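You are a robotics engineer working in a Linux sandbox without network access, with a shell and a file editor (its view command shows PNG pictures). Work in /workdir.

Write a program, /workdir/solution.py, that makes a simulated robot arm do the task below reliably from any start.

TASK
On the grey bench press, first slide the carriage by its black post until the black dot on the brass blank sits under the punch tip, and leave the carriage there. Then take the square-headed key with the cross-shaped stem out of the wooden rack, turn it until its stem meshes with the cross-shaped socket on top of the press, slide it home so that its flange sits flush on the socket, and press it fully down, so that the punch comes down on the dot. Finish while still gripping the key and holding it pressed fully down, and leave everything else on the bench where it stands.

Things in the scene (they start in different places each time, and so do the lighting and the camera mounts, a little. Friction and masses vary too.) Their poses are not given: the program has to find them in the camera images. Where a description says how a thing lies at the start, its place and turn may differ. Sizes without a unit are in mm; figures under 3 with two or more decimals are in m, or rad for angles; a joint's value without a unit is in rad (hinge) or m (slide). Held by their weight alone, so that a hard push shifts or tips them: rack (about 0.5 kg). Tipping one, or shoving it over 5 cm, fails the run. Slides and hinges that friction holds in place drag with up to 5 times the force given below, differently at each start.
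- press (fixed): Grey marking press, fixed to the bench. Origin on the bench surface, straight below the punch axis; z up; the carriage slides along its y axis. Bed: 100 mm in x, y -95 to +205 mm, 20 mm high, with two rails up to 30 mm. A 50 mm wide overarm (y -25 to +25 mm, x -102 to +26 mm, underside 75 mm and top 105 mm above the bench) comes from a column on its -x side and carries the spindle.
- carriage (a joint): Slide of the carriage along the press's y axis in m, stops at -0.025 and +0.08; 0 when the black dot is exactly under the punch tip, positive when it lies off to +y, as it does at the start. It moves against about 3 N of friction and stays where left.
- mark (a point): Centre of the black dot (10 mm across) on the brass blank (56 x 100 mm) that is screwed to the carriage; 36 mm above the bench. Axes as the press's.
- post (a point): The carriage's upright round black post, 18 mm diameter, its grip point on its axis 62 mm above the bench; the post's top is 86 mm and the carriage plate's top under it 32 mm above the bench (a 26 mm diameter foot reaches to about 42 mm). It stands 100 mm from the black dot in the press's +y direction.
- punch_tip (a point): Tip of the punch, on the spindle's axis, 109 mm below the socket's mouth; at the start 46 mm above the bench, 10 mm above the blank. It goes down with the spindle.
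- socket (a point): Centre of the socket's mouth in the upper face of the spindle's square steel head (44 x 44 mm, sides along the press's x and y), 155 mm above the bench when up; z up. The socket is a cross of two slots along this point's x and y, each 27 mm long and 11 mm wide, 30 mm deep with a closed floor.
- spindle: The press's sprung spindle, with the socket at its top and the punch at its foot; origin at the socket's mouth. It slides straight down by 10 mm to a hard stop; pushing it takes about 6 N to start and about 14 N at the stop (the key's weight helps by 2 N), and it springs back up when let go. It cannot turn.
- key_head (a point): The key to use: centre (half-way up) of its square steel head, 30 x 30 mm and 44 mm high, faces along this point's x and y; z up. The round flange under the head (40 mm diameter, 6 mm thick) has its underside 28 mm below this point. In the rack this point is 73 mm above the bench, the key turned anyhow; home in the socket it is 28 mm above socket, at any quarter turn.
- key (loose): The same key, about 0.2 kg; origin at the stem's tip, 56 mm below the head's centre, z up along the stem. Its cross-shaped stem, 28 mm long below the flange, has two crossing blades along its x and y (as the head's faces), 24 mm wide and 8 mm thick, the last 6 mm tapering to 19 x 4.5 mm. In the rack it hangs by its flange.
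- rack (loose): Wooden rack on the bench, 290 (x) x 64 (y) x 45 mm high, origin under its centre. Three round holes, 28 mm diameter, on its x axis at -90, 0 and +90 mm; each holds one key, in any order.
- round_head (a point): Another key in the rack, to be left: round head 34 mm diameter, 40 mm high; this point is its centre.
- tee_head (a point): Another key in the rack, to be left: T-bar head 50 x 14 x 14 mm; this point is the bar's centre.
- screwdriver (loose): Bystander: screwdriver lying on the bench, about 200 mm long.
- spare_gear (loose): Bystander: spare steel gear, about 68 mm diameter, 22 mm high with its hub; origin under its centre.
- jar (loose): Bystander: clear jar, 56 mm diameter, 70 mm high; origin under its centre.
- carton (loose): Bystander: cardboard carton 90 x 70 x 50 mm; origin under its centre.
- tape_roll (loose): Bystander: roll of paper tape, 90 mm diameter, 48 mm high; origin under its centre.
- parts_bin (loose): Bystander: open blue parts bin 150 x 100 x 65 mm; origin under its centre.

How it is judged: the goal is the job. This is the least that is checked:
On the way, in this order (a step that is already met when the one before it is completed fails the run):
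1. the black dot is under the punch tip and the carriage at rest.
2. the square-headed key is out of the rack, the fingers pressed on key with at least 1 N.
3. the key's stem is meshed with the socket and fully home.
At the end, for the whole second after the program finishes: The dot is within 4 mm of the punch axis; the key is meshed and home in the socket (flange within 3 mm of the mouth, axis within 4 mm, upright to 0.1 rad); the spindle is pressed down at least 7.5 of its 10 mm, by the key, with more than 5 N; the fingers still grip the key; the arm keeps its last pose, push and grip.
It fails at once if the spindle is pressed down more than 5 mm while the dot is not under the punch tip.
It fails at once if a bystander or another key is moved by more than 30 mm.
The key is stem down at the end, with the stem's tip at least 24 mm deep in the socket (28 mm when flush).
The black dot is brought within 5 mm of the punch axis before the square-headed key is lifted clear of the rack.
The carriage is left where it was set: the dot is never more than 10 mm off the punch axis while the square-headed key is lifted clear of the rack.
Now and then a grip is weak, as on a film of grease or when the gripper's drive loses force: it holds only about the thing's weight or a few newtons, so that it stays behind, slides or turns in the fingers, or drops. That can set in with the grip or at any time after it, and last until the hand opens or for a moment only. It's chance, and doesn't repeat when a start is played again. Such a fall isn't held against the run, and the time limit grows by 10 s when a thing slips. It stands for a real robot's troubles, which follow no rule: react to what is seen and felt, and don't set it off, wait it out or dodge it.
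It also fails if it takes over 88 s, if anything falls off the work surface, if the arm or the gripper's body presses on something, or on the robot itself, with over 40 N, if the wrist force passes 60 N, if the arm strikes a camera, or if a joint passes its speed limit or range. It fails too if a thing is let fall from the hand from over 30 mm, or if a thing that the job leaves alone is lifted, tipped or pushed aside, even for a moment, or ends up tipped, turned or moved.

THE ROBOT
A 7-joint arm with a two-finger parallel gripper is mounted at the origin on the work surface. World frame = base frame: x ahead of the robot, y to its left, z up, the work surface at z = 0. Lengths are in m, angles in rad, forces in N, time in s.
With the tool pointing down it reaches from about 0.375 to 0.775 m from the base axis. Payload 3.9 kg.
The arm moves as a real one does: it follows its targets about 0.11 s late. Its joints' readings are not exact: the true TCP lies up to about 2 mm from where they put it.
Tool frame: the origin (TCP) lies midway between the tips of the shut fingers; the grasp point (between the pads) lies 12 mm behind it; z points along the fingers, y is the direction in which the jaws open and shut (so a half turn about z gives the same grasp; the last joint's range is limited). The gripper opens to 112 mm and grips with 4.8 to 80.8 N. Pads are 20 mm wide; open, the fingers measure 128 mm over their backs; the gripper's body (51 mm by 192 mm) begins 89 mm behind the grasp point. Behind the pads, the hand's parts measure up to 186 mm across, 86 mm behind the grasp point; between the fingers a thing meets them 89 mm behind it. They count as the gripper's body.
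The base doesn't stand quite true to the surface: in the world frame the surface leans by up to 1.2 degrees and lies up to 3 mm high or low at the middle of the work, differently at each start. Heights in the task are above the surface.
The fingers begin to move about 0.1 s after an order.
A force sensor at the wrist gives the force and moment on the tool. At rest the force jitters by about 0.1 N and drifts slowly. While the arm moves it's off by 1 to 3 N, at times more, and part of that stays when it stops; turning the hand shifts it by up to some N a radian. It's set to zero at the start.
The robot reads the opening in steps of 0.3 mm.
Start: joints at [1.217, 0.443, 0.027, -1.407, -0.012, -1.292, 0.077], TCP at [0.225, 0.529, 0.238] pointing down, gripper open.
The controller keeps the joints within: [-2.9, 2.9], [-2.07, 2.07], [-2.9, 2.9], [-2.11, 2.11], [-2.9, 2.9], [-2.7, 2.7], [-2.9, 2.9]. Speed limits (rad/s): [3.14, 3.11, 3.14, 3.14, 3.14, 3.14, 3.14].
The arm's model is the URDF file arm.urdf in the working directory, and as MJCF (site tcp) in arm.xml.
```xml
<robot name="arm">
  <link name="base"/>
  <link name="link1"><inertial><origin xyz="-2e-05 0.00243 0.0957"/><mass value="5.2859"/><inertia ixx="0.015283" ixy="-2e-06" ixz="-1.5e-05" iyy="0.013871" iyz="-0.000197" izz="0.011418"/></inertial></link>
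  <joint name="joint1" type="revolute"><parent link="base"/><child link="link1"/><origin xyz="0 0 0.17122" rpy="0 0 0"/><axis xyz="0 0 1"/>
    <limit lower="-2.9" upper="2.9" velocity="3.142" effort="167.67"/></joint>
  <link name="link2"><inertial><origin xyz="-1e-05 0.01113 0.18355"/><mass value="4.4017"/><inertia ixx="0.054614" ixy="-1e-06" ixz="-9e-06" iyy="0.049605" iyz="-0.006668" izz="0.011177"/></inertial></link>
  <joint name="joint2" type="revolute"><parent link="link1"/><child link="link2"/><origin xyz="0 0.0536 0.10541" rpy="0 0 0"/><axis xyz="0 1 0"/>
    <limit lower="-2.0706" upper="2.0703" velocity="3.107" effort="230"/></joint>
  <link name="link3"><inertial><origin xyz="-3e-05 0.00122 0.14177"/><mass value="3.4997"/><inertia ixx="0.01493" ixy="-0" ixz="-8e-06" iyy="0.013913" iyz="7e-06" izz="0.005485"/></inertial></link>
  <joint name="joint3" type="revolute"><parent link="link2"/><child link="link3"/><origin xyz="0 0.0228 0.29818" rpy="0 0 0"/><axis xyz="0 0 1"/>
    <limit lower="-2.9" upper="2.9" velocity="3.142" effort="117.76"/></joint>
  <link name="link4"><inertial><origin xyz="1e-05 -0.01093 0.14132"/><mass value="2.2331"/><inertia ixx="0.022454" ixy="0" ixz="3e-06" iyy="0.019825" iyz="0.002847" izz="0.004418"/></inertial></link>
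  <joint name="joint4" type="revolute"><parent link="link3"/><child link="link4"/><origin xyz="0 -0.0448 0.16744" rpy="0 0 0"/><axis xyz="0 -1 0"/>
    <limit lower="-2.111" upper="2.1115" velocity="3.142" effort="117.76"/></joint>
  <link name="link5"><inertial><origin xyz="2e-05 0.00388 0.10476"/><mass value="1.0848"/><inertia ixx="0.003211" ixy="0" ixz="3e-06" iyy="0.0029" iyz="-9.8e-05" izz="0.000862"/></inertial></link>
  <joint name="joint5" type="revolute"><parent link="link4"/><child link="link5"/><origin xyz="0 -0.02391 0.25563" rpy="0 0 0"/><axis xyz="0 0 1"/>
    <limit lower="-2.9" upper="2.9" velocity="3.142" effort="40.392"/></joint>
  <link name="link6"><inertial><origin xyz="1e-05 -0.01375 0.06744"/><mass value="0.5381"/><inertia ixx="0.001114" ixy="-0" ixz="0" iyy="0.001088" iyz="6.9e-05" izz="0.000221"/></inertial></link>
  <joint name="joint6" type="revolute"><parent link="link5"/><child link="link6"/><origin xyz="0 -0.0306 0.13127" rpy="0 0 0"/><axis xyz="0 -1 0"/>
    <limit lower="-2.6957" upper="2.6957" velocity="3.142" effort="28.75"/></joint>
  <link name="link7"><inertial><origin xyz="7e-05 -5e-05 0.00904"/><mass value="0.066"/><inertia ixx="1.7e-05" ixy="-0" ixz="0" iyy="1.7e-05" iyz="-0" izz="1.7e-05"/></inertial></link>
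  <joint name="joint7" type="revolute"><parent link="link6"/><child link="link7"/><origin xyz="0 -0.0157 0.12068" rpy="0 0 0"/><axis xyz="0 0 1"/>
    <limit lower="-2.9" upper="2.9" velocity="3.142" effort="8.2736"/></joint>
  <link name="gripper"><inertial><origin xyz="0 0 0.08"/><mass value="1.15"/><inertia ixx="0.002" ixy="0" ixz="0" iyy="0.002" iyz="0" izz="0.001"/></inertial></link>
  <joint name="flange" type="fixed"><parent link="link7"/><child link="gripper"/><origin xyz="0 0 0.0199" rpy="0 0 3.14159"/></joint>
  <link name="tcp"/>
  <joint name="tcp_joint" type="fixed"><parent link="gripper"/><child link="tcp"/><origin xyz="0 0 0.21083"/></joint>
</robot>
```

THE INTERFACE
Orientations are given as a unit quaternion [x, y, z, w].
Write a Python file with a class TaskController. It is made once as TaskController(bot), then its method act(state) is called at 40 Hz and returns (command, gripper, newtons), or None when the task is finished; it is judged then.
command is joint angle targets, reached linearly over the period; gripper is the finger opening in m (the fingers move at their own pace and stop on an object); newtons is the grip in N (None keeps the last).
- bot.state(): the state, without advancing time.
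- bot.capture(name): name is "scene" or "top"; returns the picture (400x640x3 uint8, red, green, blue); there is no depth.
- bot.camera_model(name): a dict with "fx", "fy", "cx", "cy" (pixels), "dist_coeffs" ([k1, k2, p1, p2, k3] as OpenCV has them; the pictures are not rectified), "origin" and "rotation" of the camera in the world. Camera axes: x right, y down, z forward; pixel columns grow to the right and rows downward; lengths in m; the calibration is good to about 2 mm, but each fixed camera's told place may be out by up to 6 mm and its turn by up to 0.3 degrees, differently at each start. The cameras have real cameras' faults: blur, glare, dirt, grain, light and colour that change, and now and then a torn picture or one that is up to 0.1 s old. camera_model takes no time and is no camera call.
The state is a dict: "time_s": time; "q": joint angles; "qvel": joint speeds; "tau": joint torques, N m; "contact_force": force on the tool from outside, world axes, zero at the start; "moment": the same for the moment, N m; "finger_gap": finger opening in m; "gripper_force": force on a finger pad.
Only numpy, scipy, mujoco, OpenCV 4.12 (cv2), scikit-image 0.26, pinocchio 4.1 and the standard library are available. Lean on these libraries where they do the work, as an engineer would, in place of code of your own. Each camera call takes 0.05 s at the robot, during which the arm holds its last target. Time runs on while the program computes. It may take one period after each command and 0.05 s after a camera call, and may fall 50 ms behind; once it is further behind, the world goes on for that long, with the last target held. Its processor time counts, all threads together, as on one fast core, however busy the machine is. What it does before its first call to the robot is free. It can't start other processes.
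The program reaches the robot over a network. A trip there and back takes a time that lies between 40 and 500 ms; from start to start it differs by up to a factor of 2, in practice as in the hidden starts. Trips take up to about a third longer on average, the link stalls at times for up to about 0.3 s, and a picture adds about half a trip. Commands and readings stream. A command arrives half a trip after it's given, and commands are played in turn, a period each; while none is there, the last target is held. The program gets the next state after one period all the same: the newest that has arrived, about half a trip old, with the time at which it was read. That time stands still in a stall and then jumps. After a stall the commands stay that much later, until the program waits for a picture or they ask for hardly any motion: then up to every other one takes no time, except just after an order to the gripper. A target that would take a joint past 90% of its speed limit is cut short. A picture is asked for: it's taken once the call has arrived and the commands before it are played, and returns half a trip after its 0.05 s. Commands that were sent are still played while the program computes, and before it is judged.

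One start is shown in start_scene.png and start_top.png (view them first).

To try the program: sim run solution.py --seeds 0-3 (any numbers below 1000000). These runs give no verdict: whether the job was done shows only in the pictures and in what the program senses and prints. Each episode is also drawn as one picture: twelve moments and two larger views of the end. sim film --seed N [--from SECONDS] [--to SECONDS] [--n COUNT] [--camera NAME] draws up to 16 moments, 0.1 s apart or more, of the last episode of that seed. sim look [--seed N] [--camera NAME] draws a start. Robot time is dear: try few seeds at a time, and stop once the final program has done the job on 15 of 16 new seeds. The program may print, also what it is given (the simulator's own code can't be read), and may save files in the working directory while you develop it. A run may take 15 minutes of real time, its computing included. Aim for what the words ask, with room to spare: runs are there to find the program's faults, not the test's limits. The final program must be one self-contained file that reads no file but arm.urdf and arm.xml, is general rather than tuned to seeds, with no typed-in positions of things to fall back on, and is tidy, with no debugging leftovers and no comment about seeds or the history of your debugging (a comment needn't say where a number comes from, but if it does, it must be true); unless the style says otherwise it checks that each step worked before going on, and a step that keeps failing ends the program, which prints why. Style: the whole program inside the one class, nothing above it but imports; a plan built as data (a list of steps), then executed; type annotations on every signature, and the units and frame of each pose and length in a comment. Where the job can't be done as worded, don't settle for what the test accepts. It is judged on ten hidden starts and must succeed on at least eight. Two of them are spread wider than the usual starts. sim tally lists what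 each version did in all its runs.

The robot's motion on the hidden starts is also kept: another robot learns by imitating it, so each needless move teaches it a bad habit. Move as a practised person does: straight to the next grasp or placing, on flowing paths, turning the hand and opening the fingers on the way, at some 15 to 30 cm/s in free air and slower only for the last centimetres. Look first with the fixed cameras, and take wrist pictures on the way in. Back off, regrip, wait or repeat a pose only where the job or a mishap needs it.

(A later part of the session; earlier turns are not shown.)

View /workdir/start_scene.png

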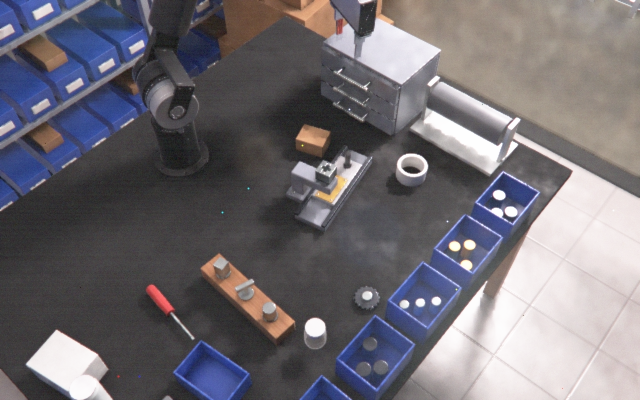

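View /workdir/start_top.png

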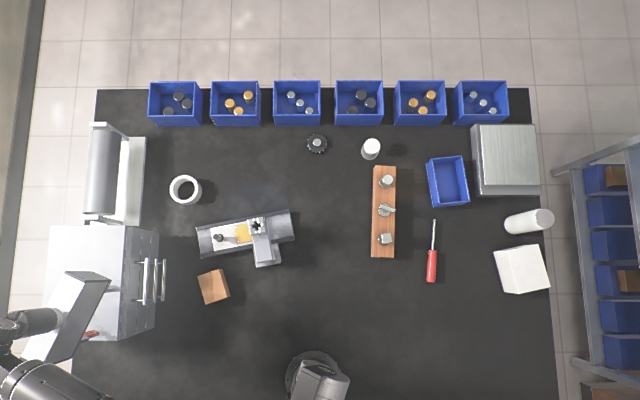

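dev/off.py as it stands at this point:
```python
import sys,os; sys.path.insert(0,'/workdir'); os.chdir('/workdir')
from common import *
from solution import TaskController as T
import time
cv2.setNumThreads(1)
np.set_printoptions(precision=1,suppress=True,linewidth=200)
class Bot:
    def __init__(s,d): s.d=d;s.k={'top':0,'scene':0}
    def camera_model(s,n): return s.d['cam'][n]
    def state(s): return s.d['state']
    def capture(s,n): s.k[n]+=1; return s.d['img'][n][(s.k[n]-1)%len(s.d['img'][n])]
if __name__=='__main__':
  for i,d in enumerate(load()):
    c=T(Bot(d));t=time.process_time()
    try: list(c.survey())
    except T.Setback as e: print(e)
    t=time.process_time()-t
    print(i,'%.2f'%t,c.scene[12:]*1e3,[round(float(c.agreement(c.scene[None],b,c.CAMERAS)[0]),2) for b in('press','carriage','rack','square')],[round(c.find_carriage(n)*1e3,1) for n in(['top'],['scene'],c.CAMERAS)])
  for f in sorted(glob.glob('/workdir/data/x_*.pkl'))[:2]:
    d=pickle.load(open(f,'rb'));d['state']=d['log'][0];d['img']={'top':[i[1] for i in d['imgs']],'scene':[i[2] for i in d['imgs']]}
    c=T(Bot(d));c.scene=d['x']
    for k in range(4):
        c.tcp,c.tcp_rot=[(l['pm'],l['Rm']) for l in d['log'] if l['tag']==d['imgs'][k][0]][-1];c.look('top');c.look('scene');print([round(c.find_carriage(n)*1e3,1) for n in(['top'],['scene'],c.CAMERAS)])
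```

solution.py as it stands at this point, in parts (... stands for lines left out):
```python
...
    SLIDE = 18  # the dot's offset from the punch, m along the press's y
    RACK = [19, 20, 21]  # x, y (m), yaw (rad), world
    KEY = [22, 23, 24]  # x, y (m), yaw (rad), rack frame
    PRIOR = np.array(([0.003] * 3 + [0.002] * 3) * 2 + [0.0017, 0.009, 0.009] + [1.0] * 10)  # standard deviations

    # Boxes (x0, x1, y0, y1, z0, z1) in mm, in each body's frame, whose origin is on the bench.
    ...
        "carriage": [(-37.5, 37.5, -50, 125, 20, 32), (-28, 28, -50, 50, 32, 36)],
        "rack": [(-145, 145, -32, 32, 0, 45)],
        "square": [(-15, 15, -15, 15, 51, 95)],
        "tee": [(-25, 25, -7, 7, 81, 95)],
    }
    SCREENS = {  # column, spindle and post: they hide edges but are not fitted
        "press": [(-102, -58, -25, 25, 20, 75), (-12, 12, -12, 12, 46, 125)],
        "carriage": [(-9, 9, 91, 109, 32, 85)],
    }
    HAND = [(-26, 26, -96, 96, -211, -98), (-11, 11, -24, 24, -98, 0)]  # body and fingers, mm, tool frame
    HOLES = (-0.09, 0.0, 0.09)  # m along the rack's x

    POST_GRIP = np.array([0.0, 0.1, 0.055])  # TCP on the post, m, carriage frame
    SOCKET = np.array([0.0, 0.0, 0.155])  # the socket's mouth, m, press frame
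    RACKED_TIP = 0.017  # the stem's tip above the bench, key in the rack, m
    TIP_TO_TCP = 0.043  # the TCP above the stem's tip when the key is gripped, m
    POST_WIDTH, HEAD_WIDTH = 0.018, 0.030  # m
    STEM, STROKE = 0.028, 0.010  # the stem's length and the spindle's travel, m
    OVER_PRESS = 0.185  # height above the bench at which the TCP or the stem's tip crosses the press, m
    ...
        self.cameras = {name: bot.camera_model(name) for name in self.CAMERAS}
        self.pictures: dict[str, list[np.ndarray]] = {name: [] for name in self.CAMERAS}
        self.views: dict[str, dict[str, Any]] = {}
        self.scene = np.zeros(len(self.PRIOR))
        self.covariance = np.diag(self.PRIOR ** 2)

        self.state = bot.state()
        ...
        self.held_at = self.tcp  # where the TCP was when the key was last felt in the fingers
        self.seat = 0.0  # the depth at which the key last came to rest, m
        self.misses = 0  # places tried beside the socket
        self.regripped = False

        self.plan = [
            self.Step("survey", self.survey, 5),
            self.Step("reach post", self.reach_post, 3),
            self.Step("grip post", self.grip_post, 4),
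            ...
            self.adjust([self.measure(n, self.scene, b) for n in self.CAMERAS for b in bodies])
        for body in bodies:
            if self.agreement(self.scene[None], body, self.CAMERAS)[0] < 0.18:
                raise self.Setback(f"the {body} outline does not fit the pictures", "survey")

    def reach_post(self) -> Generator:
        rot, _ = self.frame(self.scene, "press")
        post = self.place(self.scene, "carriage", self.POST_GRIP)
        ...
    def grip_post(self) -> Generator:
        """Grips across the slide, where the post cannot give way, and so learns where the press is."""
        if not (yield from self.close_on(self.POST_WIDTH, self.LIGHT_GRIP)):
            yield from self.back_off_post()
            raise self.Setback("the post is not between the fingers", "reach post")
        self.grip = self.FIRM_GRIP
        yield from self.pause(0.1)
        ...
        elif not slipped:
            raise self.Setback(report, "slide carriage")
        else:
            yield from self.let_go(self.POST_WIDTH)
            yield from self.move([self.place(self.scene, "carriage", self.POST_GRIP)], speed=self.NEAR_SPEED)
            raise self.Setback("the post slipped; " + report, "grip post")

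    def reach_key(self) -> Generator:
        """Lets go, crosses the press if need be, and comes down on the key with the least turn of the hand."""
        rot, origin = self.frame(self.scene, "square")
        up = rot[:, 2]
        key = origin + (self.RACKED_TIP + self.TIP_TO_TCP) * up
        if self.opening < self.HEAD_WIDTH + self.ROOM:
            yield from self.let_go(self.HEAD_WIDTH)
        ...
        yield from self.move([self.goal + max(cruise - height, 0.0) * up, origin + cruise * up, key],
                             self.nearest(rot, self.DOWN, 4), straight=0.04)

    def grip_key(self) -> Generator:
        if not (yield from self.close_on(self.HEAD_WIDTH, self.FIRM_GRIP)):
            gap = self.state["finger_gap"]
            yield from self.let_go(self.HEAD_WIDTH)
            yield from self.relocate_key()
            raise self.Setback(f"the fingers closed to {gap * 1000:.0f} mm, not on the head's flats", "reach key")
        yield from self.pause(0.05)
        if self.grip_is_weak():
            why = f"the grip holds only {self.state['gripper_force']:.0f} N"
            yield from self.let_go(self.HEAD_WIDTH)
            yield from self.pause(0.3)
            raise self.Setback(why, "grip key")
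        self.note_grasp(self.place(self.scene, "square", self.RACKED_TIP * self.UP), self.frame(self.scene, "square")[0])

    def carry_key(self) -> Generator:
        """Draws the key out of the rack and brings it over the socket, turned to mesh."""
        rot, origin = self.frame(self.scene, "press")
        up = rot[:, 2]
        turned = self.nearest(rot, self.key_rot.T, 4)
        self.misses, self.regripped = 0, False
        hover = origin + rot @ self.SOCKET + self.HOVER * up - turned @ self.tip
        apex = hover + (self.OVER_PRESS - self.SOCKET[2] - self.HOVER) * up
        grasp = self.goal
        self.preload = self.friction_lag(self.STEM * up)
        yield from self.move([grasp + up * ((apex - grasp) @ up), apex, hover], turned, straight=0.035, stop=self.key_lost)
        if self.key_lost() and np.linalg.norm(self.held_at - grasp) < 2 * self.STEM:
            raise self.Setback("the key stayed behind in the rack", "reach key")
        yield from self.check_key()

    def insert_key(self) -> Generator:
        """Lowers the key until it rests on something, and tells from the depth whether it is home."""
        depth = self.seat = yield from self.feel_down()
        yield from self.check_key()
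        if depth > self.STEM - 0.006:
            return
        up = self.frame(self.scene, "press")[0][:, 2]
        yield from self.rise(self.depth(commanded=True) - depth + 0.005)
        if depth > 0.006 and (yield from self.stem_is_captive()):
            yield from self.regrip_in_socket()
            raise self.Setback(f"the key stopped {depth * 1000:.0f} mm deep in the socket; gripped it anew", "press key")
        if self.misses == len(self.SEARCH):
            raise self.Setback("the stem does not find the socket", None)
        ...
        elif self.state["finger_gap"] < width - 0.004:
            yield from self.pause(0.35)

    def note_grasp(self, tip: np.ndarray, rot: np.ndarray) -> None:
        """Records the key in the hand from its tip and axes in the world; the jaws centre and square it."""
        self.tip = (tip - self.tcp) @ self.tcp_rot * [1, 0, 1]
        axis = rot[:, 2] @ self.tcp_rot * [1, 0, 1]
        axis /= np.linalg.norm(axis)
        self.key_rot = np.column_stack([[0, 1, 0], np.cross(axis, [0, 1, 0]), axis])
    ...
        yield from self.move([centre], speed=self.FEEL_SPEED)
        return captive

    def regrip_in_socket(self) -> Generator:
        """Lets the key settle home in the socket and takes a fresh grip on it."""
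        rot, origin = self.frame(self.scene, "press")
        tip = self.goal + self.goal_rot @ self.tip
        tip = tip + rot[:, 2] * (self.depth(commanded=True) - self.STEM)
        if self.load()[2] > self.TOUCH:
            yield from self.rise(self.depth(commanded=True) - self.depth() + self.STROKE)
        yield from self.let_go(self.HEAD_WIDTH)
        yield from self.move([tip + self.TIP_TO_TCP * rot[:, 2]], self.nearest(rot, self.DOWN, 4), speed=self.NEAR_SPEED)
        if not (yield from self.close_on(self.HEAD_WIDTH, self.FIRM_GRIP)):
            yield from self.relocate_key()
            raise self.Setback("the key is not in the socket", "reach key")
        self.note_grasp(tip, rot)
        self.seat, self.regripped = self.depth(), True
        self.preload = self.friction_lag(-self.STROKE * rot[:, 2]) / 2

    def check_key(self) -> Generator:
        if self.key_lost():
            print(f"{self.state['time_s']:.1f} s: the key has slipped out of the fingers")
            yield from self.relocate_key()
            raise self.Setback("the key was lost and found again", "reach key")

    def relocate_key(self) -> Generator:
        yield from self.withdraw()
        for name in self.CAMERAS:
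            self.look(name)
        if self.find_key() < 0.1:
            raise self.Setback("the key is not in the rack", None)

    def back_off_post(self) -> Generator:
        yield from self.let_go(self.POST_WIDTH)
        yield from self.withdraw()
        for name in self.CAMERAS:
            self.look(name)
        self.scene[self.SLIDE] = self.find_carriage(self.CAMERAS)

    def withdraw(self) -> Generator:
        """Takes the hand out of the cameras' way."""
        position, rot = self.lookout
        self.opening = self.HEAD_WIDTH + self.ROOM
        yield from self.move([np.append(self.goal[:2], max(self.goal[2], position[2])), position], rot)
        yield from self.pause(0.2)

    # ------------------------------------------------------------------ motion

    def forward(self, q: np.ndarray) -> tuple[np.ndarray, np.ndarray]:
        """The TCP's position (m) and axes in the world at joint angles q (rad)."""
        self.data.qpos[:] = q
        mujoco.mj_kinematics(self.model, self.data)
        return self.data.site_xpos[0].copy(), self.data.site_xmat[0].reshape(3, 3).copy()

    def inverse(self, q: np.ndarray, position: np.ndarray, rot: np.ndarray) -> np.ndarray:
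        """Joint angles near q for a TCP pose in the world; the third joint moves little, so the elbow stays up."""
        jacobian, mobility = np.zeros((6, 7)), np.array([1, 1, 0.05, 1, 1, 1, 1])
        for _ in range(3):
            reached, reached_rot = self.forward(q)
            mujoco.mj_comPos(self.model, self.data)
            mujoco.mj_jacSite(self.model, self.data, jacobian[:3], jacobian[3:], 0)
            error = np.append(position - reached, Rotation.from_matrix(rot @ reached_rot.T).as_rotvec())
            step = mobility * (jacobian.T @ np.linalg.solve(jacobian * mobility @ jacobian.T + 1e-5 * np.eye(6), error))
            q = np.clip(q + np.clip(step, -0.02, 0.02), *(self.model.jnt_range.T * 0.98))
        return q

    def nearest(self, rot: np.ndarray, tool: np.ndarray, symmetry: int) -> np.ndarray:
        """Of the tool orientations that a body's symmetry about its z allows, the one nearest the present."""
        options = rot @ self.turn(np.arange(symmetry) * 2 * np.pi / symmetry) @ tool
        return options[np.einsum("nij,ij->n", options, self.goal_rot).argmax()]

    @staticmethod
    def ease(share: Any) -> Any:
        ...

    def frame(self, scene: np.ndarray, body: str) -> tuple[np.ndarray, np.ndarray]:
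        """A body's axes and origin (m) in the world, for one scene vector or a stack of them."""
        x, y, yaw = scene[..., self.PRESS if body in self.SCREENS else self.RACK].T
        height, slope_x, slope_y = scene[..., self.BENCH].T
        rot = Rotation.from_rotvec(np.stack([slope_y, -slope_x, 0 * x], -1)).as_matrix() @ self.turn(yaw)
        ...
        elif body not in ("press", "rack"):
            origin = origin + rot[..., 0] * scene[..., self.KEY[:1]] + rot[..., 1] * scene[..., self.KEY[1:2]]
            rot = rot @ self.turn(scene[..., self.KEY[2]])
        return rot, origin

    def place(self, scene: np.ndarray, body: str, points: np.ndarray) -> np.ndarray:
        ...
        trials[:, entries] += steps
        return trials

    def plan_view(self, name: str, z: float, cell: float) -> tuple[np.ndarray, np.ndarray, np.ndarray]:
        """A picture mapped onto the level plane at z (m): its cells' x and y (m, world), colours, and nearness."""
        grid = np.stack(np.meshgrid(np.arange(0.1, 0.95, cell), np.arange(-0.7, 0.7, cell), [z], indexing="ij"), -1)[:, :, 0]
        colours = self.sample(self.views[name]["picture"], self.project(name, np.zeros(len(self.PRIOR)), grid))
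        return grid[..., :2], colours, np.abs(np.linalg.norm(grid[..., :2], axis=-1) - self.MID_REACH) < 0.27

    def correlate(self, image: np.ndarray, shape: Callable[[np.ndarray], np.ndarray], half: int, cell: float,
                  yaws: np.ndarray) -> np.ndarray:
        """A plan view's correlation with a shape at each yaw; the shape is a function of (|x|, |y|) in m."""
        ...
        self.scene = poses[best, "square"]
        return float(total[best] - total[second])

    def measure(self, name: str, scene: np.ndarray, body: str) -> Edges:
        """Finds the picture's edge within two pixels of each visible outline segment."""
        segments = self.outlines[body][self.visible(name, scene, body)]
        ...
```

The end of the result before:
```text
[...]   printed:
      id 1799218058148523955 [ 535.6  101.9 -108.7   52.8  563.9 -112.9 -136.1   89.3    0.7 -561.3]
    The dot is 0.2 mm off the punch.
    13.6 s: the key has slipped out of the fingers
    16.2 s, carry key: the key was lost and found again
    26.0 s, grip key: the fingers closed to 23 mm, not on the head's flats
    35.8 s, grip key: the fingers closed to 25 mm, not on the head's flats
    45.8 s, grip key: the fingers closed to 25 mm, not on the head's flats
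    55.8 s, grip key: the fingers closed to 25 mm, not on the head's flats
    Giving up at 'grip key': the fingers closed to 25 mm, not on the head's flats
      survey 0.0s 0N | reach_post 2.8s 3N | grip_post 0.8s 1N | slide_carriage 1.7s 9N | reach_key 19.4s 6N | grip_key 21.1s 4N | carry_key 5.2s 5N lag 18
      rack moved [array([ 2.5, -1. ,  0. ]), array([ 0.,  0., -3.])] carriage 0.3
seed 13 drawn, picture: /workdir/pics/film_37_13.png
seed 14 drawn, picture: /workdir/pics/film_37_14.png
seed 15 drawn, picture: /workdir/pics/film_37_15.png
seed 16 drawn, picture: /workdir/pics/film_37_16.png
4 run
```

```bash
cd /workdir/dev; cat > v7.py <<'E'
from off import *
o=[]
for f in sorted(glob.glob('/workdir/data/x_*.pkl'))[int(sys.argv[1]):]:
    d=pickle.load(open(f,'rb'));d['state']=d['log'][0];d['img']={};c=T(Bot(d));x=d['x']
    m=np.r_[(x[15:17]+x[19:21])/2,.03]
    for im in [i for i in d['imgs'] if i[0]=='carry_key'][:2]:
        u=c.project(im[1],x,m).astype(int)
        o.append(cv2.resize(np.pad(im[2],((50,50),(50,50),(0,0)))[u[1]-30:u[1]+130,u[0]-50:u[0]+150],None,fx=3,fy=3,interpolation=cv2.INTER_CUBIC))
save('z',tile(o,2 if len(o)<5 else 4))
E
python v7.py -4
```

View /workdir/pics/z.png

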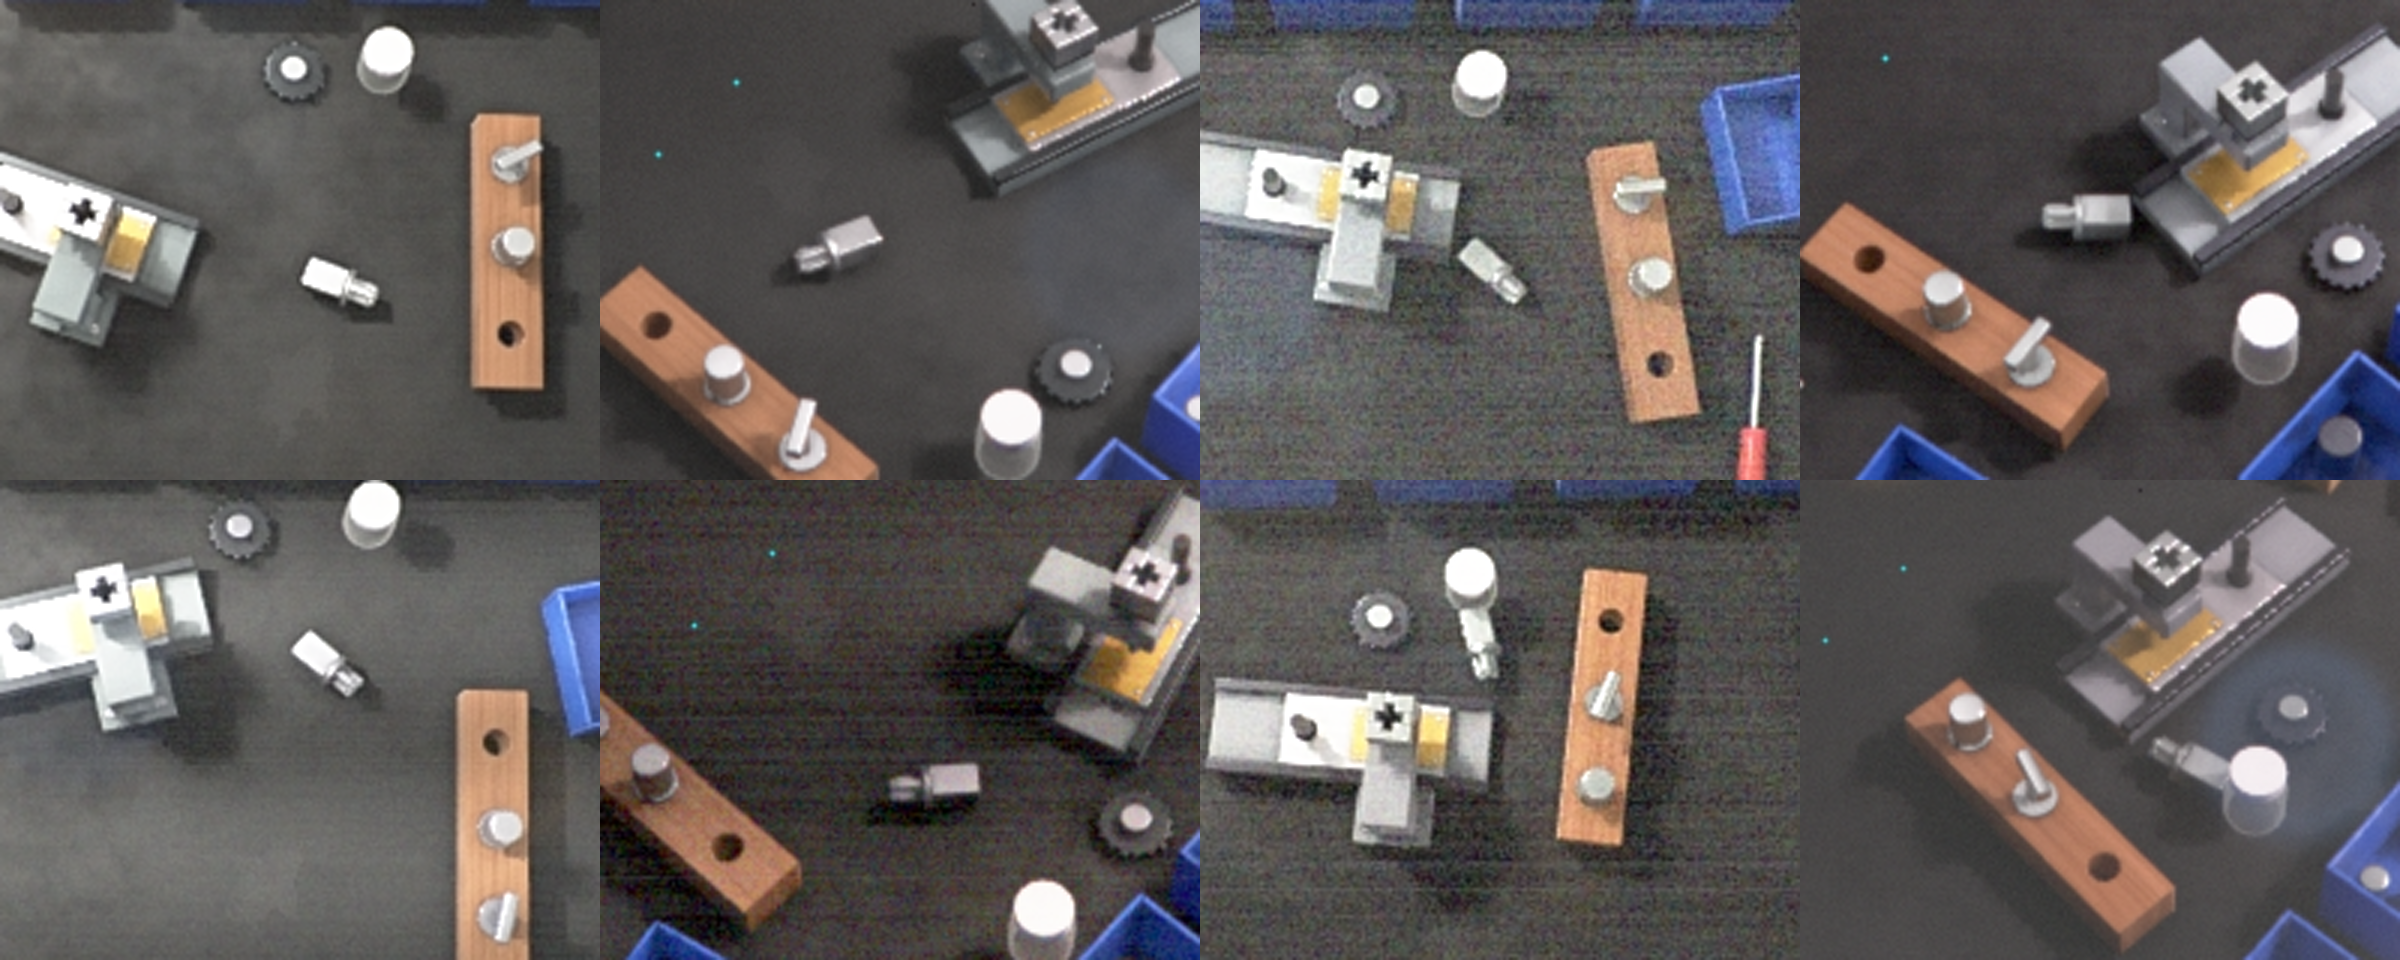

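```bash
cd /workdir; python - <<'E'
s=open('solution.py').read()
def rep(a,b,n=1):
    global s
    assert s.count(a)>=1,a
    s=s.replace(a,b)
def between(a,b,new):
    global s
    i=s.index(a); j=s.index(b,i); s=s[:i]+new+s[j:]
rep('''    PRIOR = np.array(([0.003] * 3 + [0.002] * 3) * 2 + [0.0017, 0.009, 0.009] + [1.0] * 10)''','''    FALLEN = [25, 26, 27]  # a fallen key's head: x, y (m), and its heading from stem to head (rad), world
    PRIOR = np.array(([0.003] * 3 + [0.002] * 3) * 2 + [0.0017, 0.009, 0.009] + [1.0] * 13)''')
rep('''        "tee": [(-25, 25, -7, 7, 81, 95)],
''','''        "tee": [(-25, 25, -7, 7, 81, 95)],
        "seated": [(-15, 15, -15, 15, 161, 205)],  # the key's head when the key is home, press frame
        "fallen": [(-22, 22, -15, 15, -15, 15), (-55, -28, -11.5, 11.5, -4, 4)],  # origin in the head, x along the key
''')
rep('''    HAND = [(-26, 26, -96, 96, -211, -98), (-11, 11, -24, 24, -98, 0)]  # body and fingers, mm, tool frame
''','''    HAND = [(-26, 26, -96, 96, -211, -98), (-11, 11, -24, 24, -98, 0)]  # body and fingers, mm, tool frame
    SWEPT = [(-26, 26, -96, 96, -211, -98), (-10, 10, -37, 37, -98, 0), (-50, 50, -50, 50, -380, -211)]  # open, with wrist
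''')
rep('''    POST_WIDTH, HEAD''','''    TIP_TO_HEAD = 0.056  # m
    LYING_HEIGHT, LYING_PITCH = 0.0174, 0.113  # of a key's head resting on its edge and the flange: m, rad
    POST_WIDTH, HEAD''')
rep('''        self.scene = np.zeros(len(self.PRIOR))
''','''        self.first_views: dict[str, dict[str, Any]] = {}  # before anything was moved
        self.scene = np.zeros(len(self.PRIOR))
''')
rep('''        self.regripped = False

''','''        self.regripped = False
        self.fallen = False  # whether the key lies on the bench, or was picked up from it

''')
rep('''                raise self.Setback(f"the {body} outline does not fit the pictures", "survey")
''','''                raise self.Setback(f"the {body} outline does not fit the pictures", "survey")
        self.first_views = dict(self.views)
''')
rep('''        rot, origin = self.frame(self.scene, "square")
        up = rot[:, 2]
''','''        if self.fallen:
            yield from self.reach_fallen_key()
            return
        rot, origin = self.frame(self.scene, "square")
        up = rot[:, 2]
''')
between("    def grip_key","    def carry_key",'''    def grip_key(self) -> Generator:
        if not (yield from self.close_on(self.HEAD_WIDTH, self.FIRM_GRIP)):
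            yield from self.recover_key(f"the fingers closed to {self.state['finger_gap'] * 1000:.0f} mm, not on the head")
        yield from self.pause(0.05)
        if self.grip_is_weak():
            why = f"the pads press with only {self.state['gripper_force']:.0f} N"
            yield from self.let_go(self.HEAD_WIDTH)
            yield from self.pause(0.3)
            raise self.Setback(why, "grip key")
        if self.fallen:
            rot, head = self.frame(self.scene, "fallen")
            self.note_grasp(head - self.TIP_TO_HEAD * rot[:, 0], rot[:, 0])
        else:
            rot, origin = self.frame(self.scene, "square")
            self.note_grasp(origin + self.RACKED_TIP * rot[:, 2], rot[:, 2])

''')
between("    def carry_key","    def insert_key",'''    def carry_key(self) -> Generator:
        """Lifts the key and brings it over the socket, upright and turned to mesh."""
        rot, _ = self.frame(self.scene, "press")
        grasp, up = self.goal, rot[:, 2]

        def route(turned: np.ndarray) -> list[np.ndarray]:
            hover = self.place(self.scene, "press", self.SOCKET + self.HOVER * self.UP) - turned @ self.tip
            apex = hover + (self.OVER_PRESS - self.SOCKET[2] - self.HOVER) * up
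            return [grasp + up * ((apex - grasp) @ up), apex, hover]

        turned = self.nearest(rot, self.key_rot.T, 4)
        if self.fallen:
            options = rot @ self.turn(np.arange(4) * np.pi / 2) @ self.key_rot.T
            costs = [self.effort(route(option)[-1], option) for option in options]
            if np.isinf(min(costs)):
                raise self.Setback("the arm cannot stand the key up over the socket", None)
            turned = options[np.argmin(costs)]
        self.misses, self.regripped = 0, False
        self.preload = self.friction_lag(self.STEM * up)
        yield from self.move(route(turned), turned, straight=0.035, stop=self.key_lost)
        if self.key_lost():
            if not self.fallen and np.linalg.norm(self.held_at - grasp) < 2 * self.STEM:
                raise self.Setback("the key stayed behind in the rack", "reach key")
            yield from self.recover_key("the key fell from the fingers")

''')
rep('''        yield from self.check_key()
        if depth >''','''        if self.key_lost():
            yield from self.recover_key("the key fell from the fingers")
        if depth >''')
rep('''    def note_grasp(self, tip: np.ndarray, rot: np.ndarray) -> None:
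        """Records the key in the hand from its tip and axes in the world; the jaws centre and square it."""''','''    def note_grasp(self, tip: np.ndarray, axis: np.ndarray) -> None:
        """Records the key in the hand from its tip (m) and axis in the world; the jaws centre and square it."""''')
rep("axis = rot[:, 2] @ self.tcp_rot * [1, 0, 1]","axis = axis @ self.tcp_rot * [1, 0, 1]")
between("    def regrip_in_socket","    def back_off_post",'''    def regrip_in_socket(self) -> Generator:
        """Lets the key settle home in the socket and takes a fresh grip on it."""
        up = self.frame(self.scene, "press")[0][:, 2]
        tip = self.tcp + self.tcp_rot @ self.tip + up * (self.depth() - self.STEM)
        if self.load()[2] > self.TOUCH:
            yield from self.rise(self.depth(commanded=True) - self.depth() + self.STROKE)
        yield from self.let_go(self.HEAD_WIDTH)
        yield from self.grip_seated_key([], tip)

    def grip_seated_key(self, via: list[np.ndarray], tip: np.ndarray) -> Generator:
        """Grips the key that stands in the socket with its tip (m, world) as given, coming by some waypoints."""
        rot, _ = self.frame(self.scene, "press")
        up = rot[:, 2]
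        yield from self.move(via + [tip + self.TIP_TO_TCP * up], self.nearest(rot, self.DOWN, 4), straight=0.04 * bool(via))
        if not (yield from self.close_on(self.HEAD_WIDTH, self.FIRM_GRIP)):
            raise self.Setback("the key is not in the socket", None)
        self.note_grasp(tip, up)
        self.seat, self.regripped = self.depth(), True

    def recover_key(self, why: str) -> Generator:
        """Looks for the key in the rack, in the socket and on the bench, and sends the plan back to fetch it."""
        yield from self.withdraw()
        self.find_key()
        fits = {body: self.agreement(self.scene[None], body, self.CAMERAS)[0] for body in ("square", "seated")}
        fits["fallen"] = self.find_fallen_key()
        where = max(fits, key=fits.get)
        if fits[where] < 0.27:
            raise self.Setback(f"{why}, and is not to be seen in the rack, in the socket or on the open bench", None)
        self.fallen = where == "fallen"
        if where != "seated":
            raise self.Setback(f"{why}; it is {'on the bench' if self.fallen else 'in the rack'}", "reach key")
        tip = self.place(self.scene, "press", self.SOCKET - self.STEM * self.UP)
        yield from self.grip_seated_key([tip + 0.13 * self.UP], tip)
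        raise self.Setback(f"{why}; it is in the socket", "press key")

    def reach_fallen_key(self) -> Generator:
        """Comes at the lying key from over its head, so that the hand can later stand it up and still point down."""
        rot, head = self.frame(self.scene, "fallen")
        pads = head + rot @ [0.003, 0.0, 0.006]
        for slant in np.radians([40, 30, 20]):
            tools = rot @ Rotation.from_rotvec([0, slant - self.LYING_PITCH, 0]).as_matrix() @ self.turn([np.pi / 2, -np.pi / 2]) @ self.DOWN
            grasp = pads + 0.012 * tools[0][:, 2]
            costs = [self.effort(grasp, tool) for tool in tools]
            if np.isfinite(min(costs)) and self.has_room(grasp, tools[0]):
                break
        else:
            raise self.Setback("there is no room to pick up the fallen key", None)
        before = grasp - 0.08 * tools[0][:, 2]
        self.unloaded = self.forces[-1]
        yield from self.move([np.append(before[:2], self.goal[2]), before, grasp], tools[np.argmin(costs)], straight=0.06,
                             stop=lambda: np.linalg.norm(self.load()) > 15.0)
        if np.linalg.norm(self.goal - grasp) > 0.003:
            yield from self.move([before], speed=self.NEAR_SPEED)
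            raise self.Setback("something is in the way of the fallen key", None)

    def has_room(self, position: np.ndarray, rot: np.ndarray) -> bool:
        """Whether the open hand at a TCP pose (m, world) keeps clear of the press, the rack and its keys."""
        points = np.vstack([list(itertools.product(*np.linspace(box[::2], box[1::2], 12).T)) for box in self.SWEPT])
        points = position + points / 1000 @ rot.T
        for body, boxes in (("press", self.BOXES["press"] + self.SCREENS["press"]),
                            ("rack", self.BOXES["rack"] + [(-115, 115, -25, 25, 45, 95)])):
            axes, origin = self.frame(self.scene, body)
            local, limits = 1000 * (points - origin) @ axes, np.reshape(boxes, (-1, 1, 3, 2))
            if ((local > limits[..., 0] - 3) & (local < limits[..., 1] + 3)).all(2).any():
                return False
        return True

''')
rep('''        yield from self.let_go(self.POST_WIDTH)
        yield from self.withdraw()
        for name in self.CAMERAS:
            self.look(name)
        self.scene[self.SLIDE] = self.find_carriage(self.CAMERAS)
''','''XX''')
rep('''    def back_off_post(self) -> Generator:
XX
''','')
rep('''            yield from self.back_off_post()
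''','''            yield from self.withdraw()
            self.scene[self.SLIDE] = self.find_carriage(self.CAMERAS)
''')
between("    def withdraw","    # ------------------------------------------------------------------ motion",'''    def withdraw(self) -> Generator:
        """Takes the open hand out of the cameras' way, and looks with both."""
        position, rot = self.lookout
        yield from self.let_go(self.HEAD_WIDTH)
        yield from self.move([np.append(self.goal[:2], max(self.goal[2], position[2])), position], rot, straight=0.04)
        for name in self.CAMERAS:
            self.look(name)
        yield

''')
rep('''    def nearest(self''','''    def effort(self, position: np.ndarray, rot: np.ndarray) -> float:
        """Joint travel (rad) of a direct move to a TCP pose (m, world); infinite if the arm could not follow it."""
        q, travel, shares = self.q, 0.0, np.linspace(0, 1, 80)
        for share, turned in zip(shares, Slerp([0, 1], Rotation.from_matrix([self.goal_rot, rot]))(shares).as_matrix()):
            point = self.goal + share * (position - self.goal)
            q, last = self.inverse(q, point, turned), q
            travel += np.linalg.norm(q - last)
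            reached, reached_rot = self.forward(q)
            if np.linalg.norm(reached - point) > 0.001 or np.abs(reached_rot - turned).max() > 0.005:
                return np.inf
        return travel

    def nearest(self''')
between('''        x, y, yaw = scene[..., self.PRESS if''','''        return rot, origin''','''        entries = {"press": self.PRESS, "carriage": self.PRESS, "seated": self.PRESS, "fallen": self.FALLEN}
        x, y, yaw = scene[..., entries.get(body, self.RACK)].T
        height, slope_x, slope_y = scene[..., self.BENCH].T
        rot = Rotation.from_rotvec(np.stack([slope_y, -slope_x, 0 * x], -1)).as_matrix() @ self.turn(yaw)
        origin = np.stack([x, y, height + slope_x * (x - self.MID_REACH) + slope_y * y], -1)
        if body == "carriage":
            origin = origin + rot[..., 1] * scene[..., [self.SLIDE]]
        elif body == "fallen":
            origin = origin + rot[..., 2] * self.LYING_HEIGHT
            rot = rot @ Rotation.from_rotvec([0, self.LYING_PITCH, 0]).as_matrix()
        elif body in ("square", "round", "tee"):
            origin = origin + rot[..., 0] * scene[..., self.KEY[:1]] + rot[..., 1] * scene[..., self.KEY[1:2]]
            rot = rot @ self.turn(scene[..., self.KEY[2]])
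''')
between("    def plan_view","    def correlate",'''    def plan_view(self, name: str, z: float, cell: float, first: bool = False) -> tuple[np.ndarray, np.ndarray, np.ndarray]:
        """The newest or the first picture, mapped onto the level plane at z (m).

        Returns the cells' x and y (m, world), their colours, and whether they are about within reach.
        """
        grid = np.stack(np.meshgrid(np.arange(0.1, 0.95, cell), np.arange(-0.7, 0.7, cell), [z], indexing="ij"), -1)[:, :, 0]
        picture = (self.first_views if first else self.views)[name]["picture"]
        colours = self.sample(picture, self.project(name, self.scene * bool(self.first_views), grid))
        return grid[..., :2], colours, np.abs(np.linalg.norm(grid[..., :2], axis=-1) - self.MID_REACH) < 0.27

''')
rep('''    def measure(self''','''    def find_fallen_key(self) -> float:
        """Puts the likeliest lying key in the scene vector, where the bench has brightened; returns how well it fits."""
        changes = []
        for name in self.CAMERAS:
            grid, colours, near = self.plan_view(name, 0.025, 0.004)
            change = (colours - self.plan_view(name, 0.025, 0.004, first=True)[1]).mean(-1)
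            changes.append(np.clip(cv2.GaussianBlur(change, (0, 0), 1) - cv2.GaussianBlur(change, (0, 0), 15), 0, 40))
        rot, origin = self.frame(self.scene, "press")
        on_press = (np.abs((grid - origin[:2]) @ rot[:2, :2] - [0, 0.055]) < [0.055, 0.155]).all(-1)
        change = cv2.GaussianBlur(np.minimum(*changes) * (near & ~on_press), (0, 0), 4)
        self.scene[self.FALLEN] = 0
        found = []
        for _ in range(2):
            peak = grid.reshape(-1, 2)[change.argmax()]
            change[np.linalg.norm(grid - peak, axis=-1) < 0.05] = 0
            shifts, best = np.arange(-7, 8) * 0.0035, self.scene
            for offsets in ((peak[0] + shifts, peak[1] + shifts, np.radians(np.arange(-180, 180, 10))),
                            np.outer([0.0006, 0.0006, 0.02], range(-5, 6))):
                trials = self.vary(best, self.FALLEN, offsets)
                score = self.agreement(trials, "fallen", self.CAMERAS)
                best = trials[score.argmax()]
            found.append((float(score.max()), best))
        fit, self.scene = max(found, key=lambda pair: pair[0])
        return fit

    def measure(self''')
rep("pads = head + rot @ [0.003, 0.0, 0.006]","pads = head + rot @ [0.003, 0.0, 0.007]")
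open('solution.py','w').write(s)
E
cat > dev/fo.py <<'E'
from off import *
o=[]
for f in sorted(glob.glob('/workdir/data/x_*.pkl'))[int(sys.argv[1]):]:
    d=pickle.load(open(f,'rb'));d['state']=d['log'][0]
    ims=d['imgs'][:2]+[i for i in d['imgs'] if i[0]=='carry_key'][:2]
    d['img']={n:[i[2] for i in ims if i[1]==n] for n in('top','scene')}
    c=T(Bot(d));list(c.survey());c.scene[18]=0;c.look('top');c.look('scene');t=time.process_time()
    c.find_key();print([round(c.agreement(c.scene[None],b,c.CAMERAS)[0],2) for b in('square','seated')],round(c.find_fallen_key(),2),c.scene[25:]*1e3,round(time.process_time()-t,2))
    x=c.scene
    for n in c.CAMERAS:
        u=c.project(n,x,c.frame(x,'fallen')[1]).astype(int)-30
        im=cv2.resize(c.pictures[n][-1][u[1]:u[1]+60,u[0]:u[0]+60],None,fx=7,fy=7,interpolation=cv2.INTER_CUBIC)
        for sg in c.outlines['fallen']:
            p=((c.project(n,x,c.place(x,'fallen',sg))-u+.5)*7).astype(int).tolist();cv2.line(im,p[0],p[1],(255,0,0),1)
        o.append(im)
    c.fallen=True
    try:
        for _ in c.reach_fallen_key(): c.forces.append(np.zeros(3)) ;c.q=c.inverse(c.q,c.goal,c.goal_rot)
    except IndexError:
        c.forces.append(np.zeros(3))
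        try:
            mx=0
            for _ in c.reach_fallen_key(): q=c.inverse(c.q,c.goal,c.goal_rot);mx=max(mx,abs(q-c.q).max()*40);c.q=q
            print('  grasp q',c.q,c.goal_rot[:,2],mx,c.goal*1e3)
            c.tcp,c.tcp_rot=c.forward(c.q);rot,head=c.frame(x,'fallen');c.note_grasp(head-.056*rot[:,0],rot[:,0]);c.state=dict(c.state,finger_gap=.03)
            for _ in c.carry_key(): q=c.inverse(c.q,c.goal,c.goal_rot);mx=max(mx,abs(q-c.q).max()*40);c.q=q
            print('  carry q',c.q,c.goal_rot[:,2],mx,c.tip*1e3)
        except T.Setback as e: print('  ',e)
save('z',tile(o,4))
E
cd dev; OMP_NUM_THREADS=1 OPENBLAS_NUM_THREADS=1 python fo.py -4
```

View /workdir/pics/z.png

```text
[np.float32(0.12), np.float32(0.07)] 0.46 [ 492.7  -42.7 1201.7] 1.21
  grasp q [ 0.3  0.8 -0.  -1.7 -0.5 -1.2 -0.5] [-0.2 -0.6 -0.8] 0.49296921646594716 [491.3 -46.6  14.2]
  carry q [-0.2  0.4  0.  -1.9  1.2 -1.1 -2.2] [ 0.3  0.8 -0.5] 1.295491293762494 [-45.3   0.   26.4]
[np.float32(0.14), np.float32(-0.04)] 0.45 [542.9 -91.9 812.7] 1.19
Traceback (most recent call last):
  File "/workdir/dev/fo.py", line 18, in <module>
    for _ in c.reach_fallen_key(): c.forces.append(np.zeros(3)) ;c.q=c.inverse(c.q,c.goal,c.goal_rot)
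             ~~~~~~~~~~~~~~~~~~^^
  File "/workdir/solution.py", line 560, in reach_fallen_key
    raise self.Setback("there is no room to pick up the fallen key", None)
solution.TaskController.Setback: there is no room to pick up the fallen key
```

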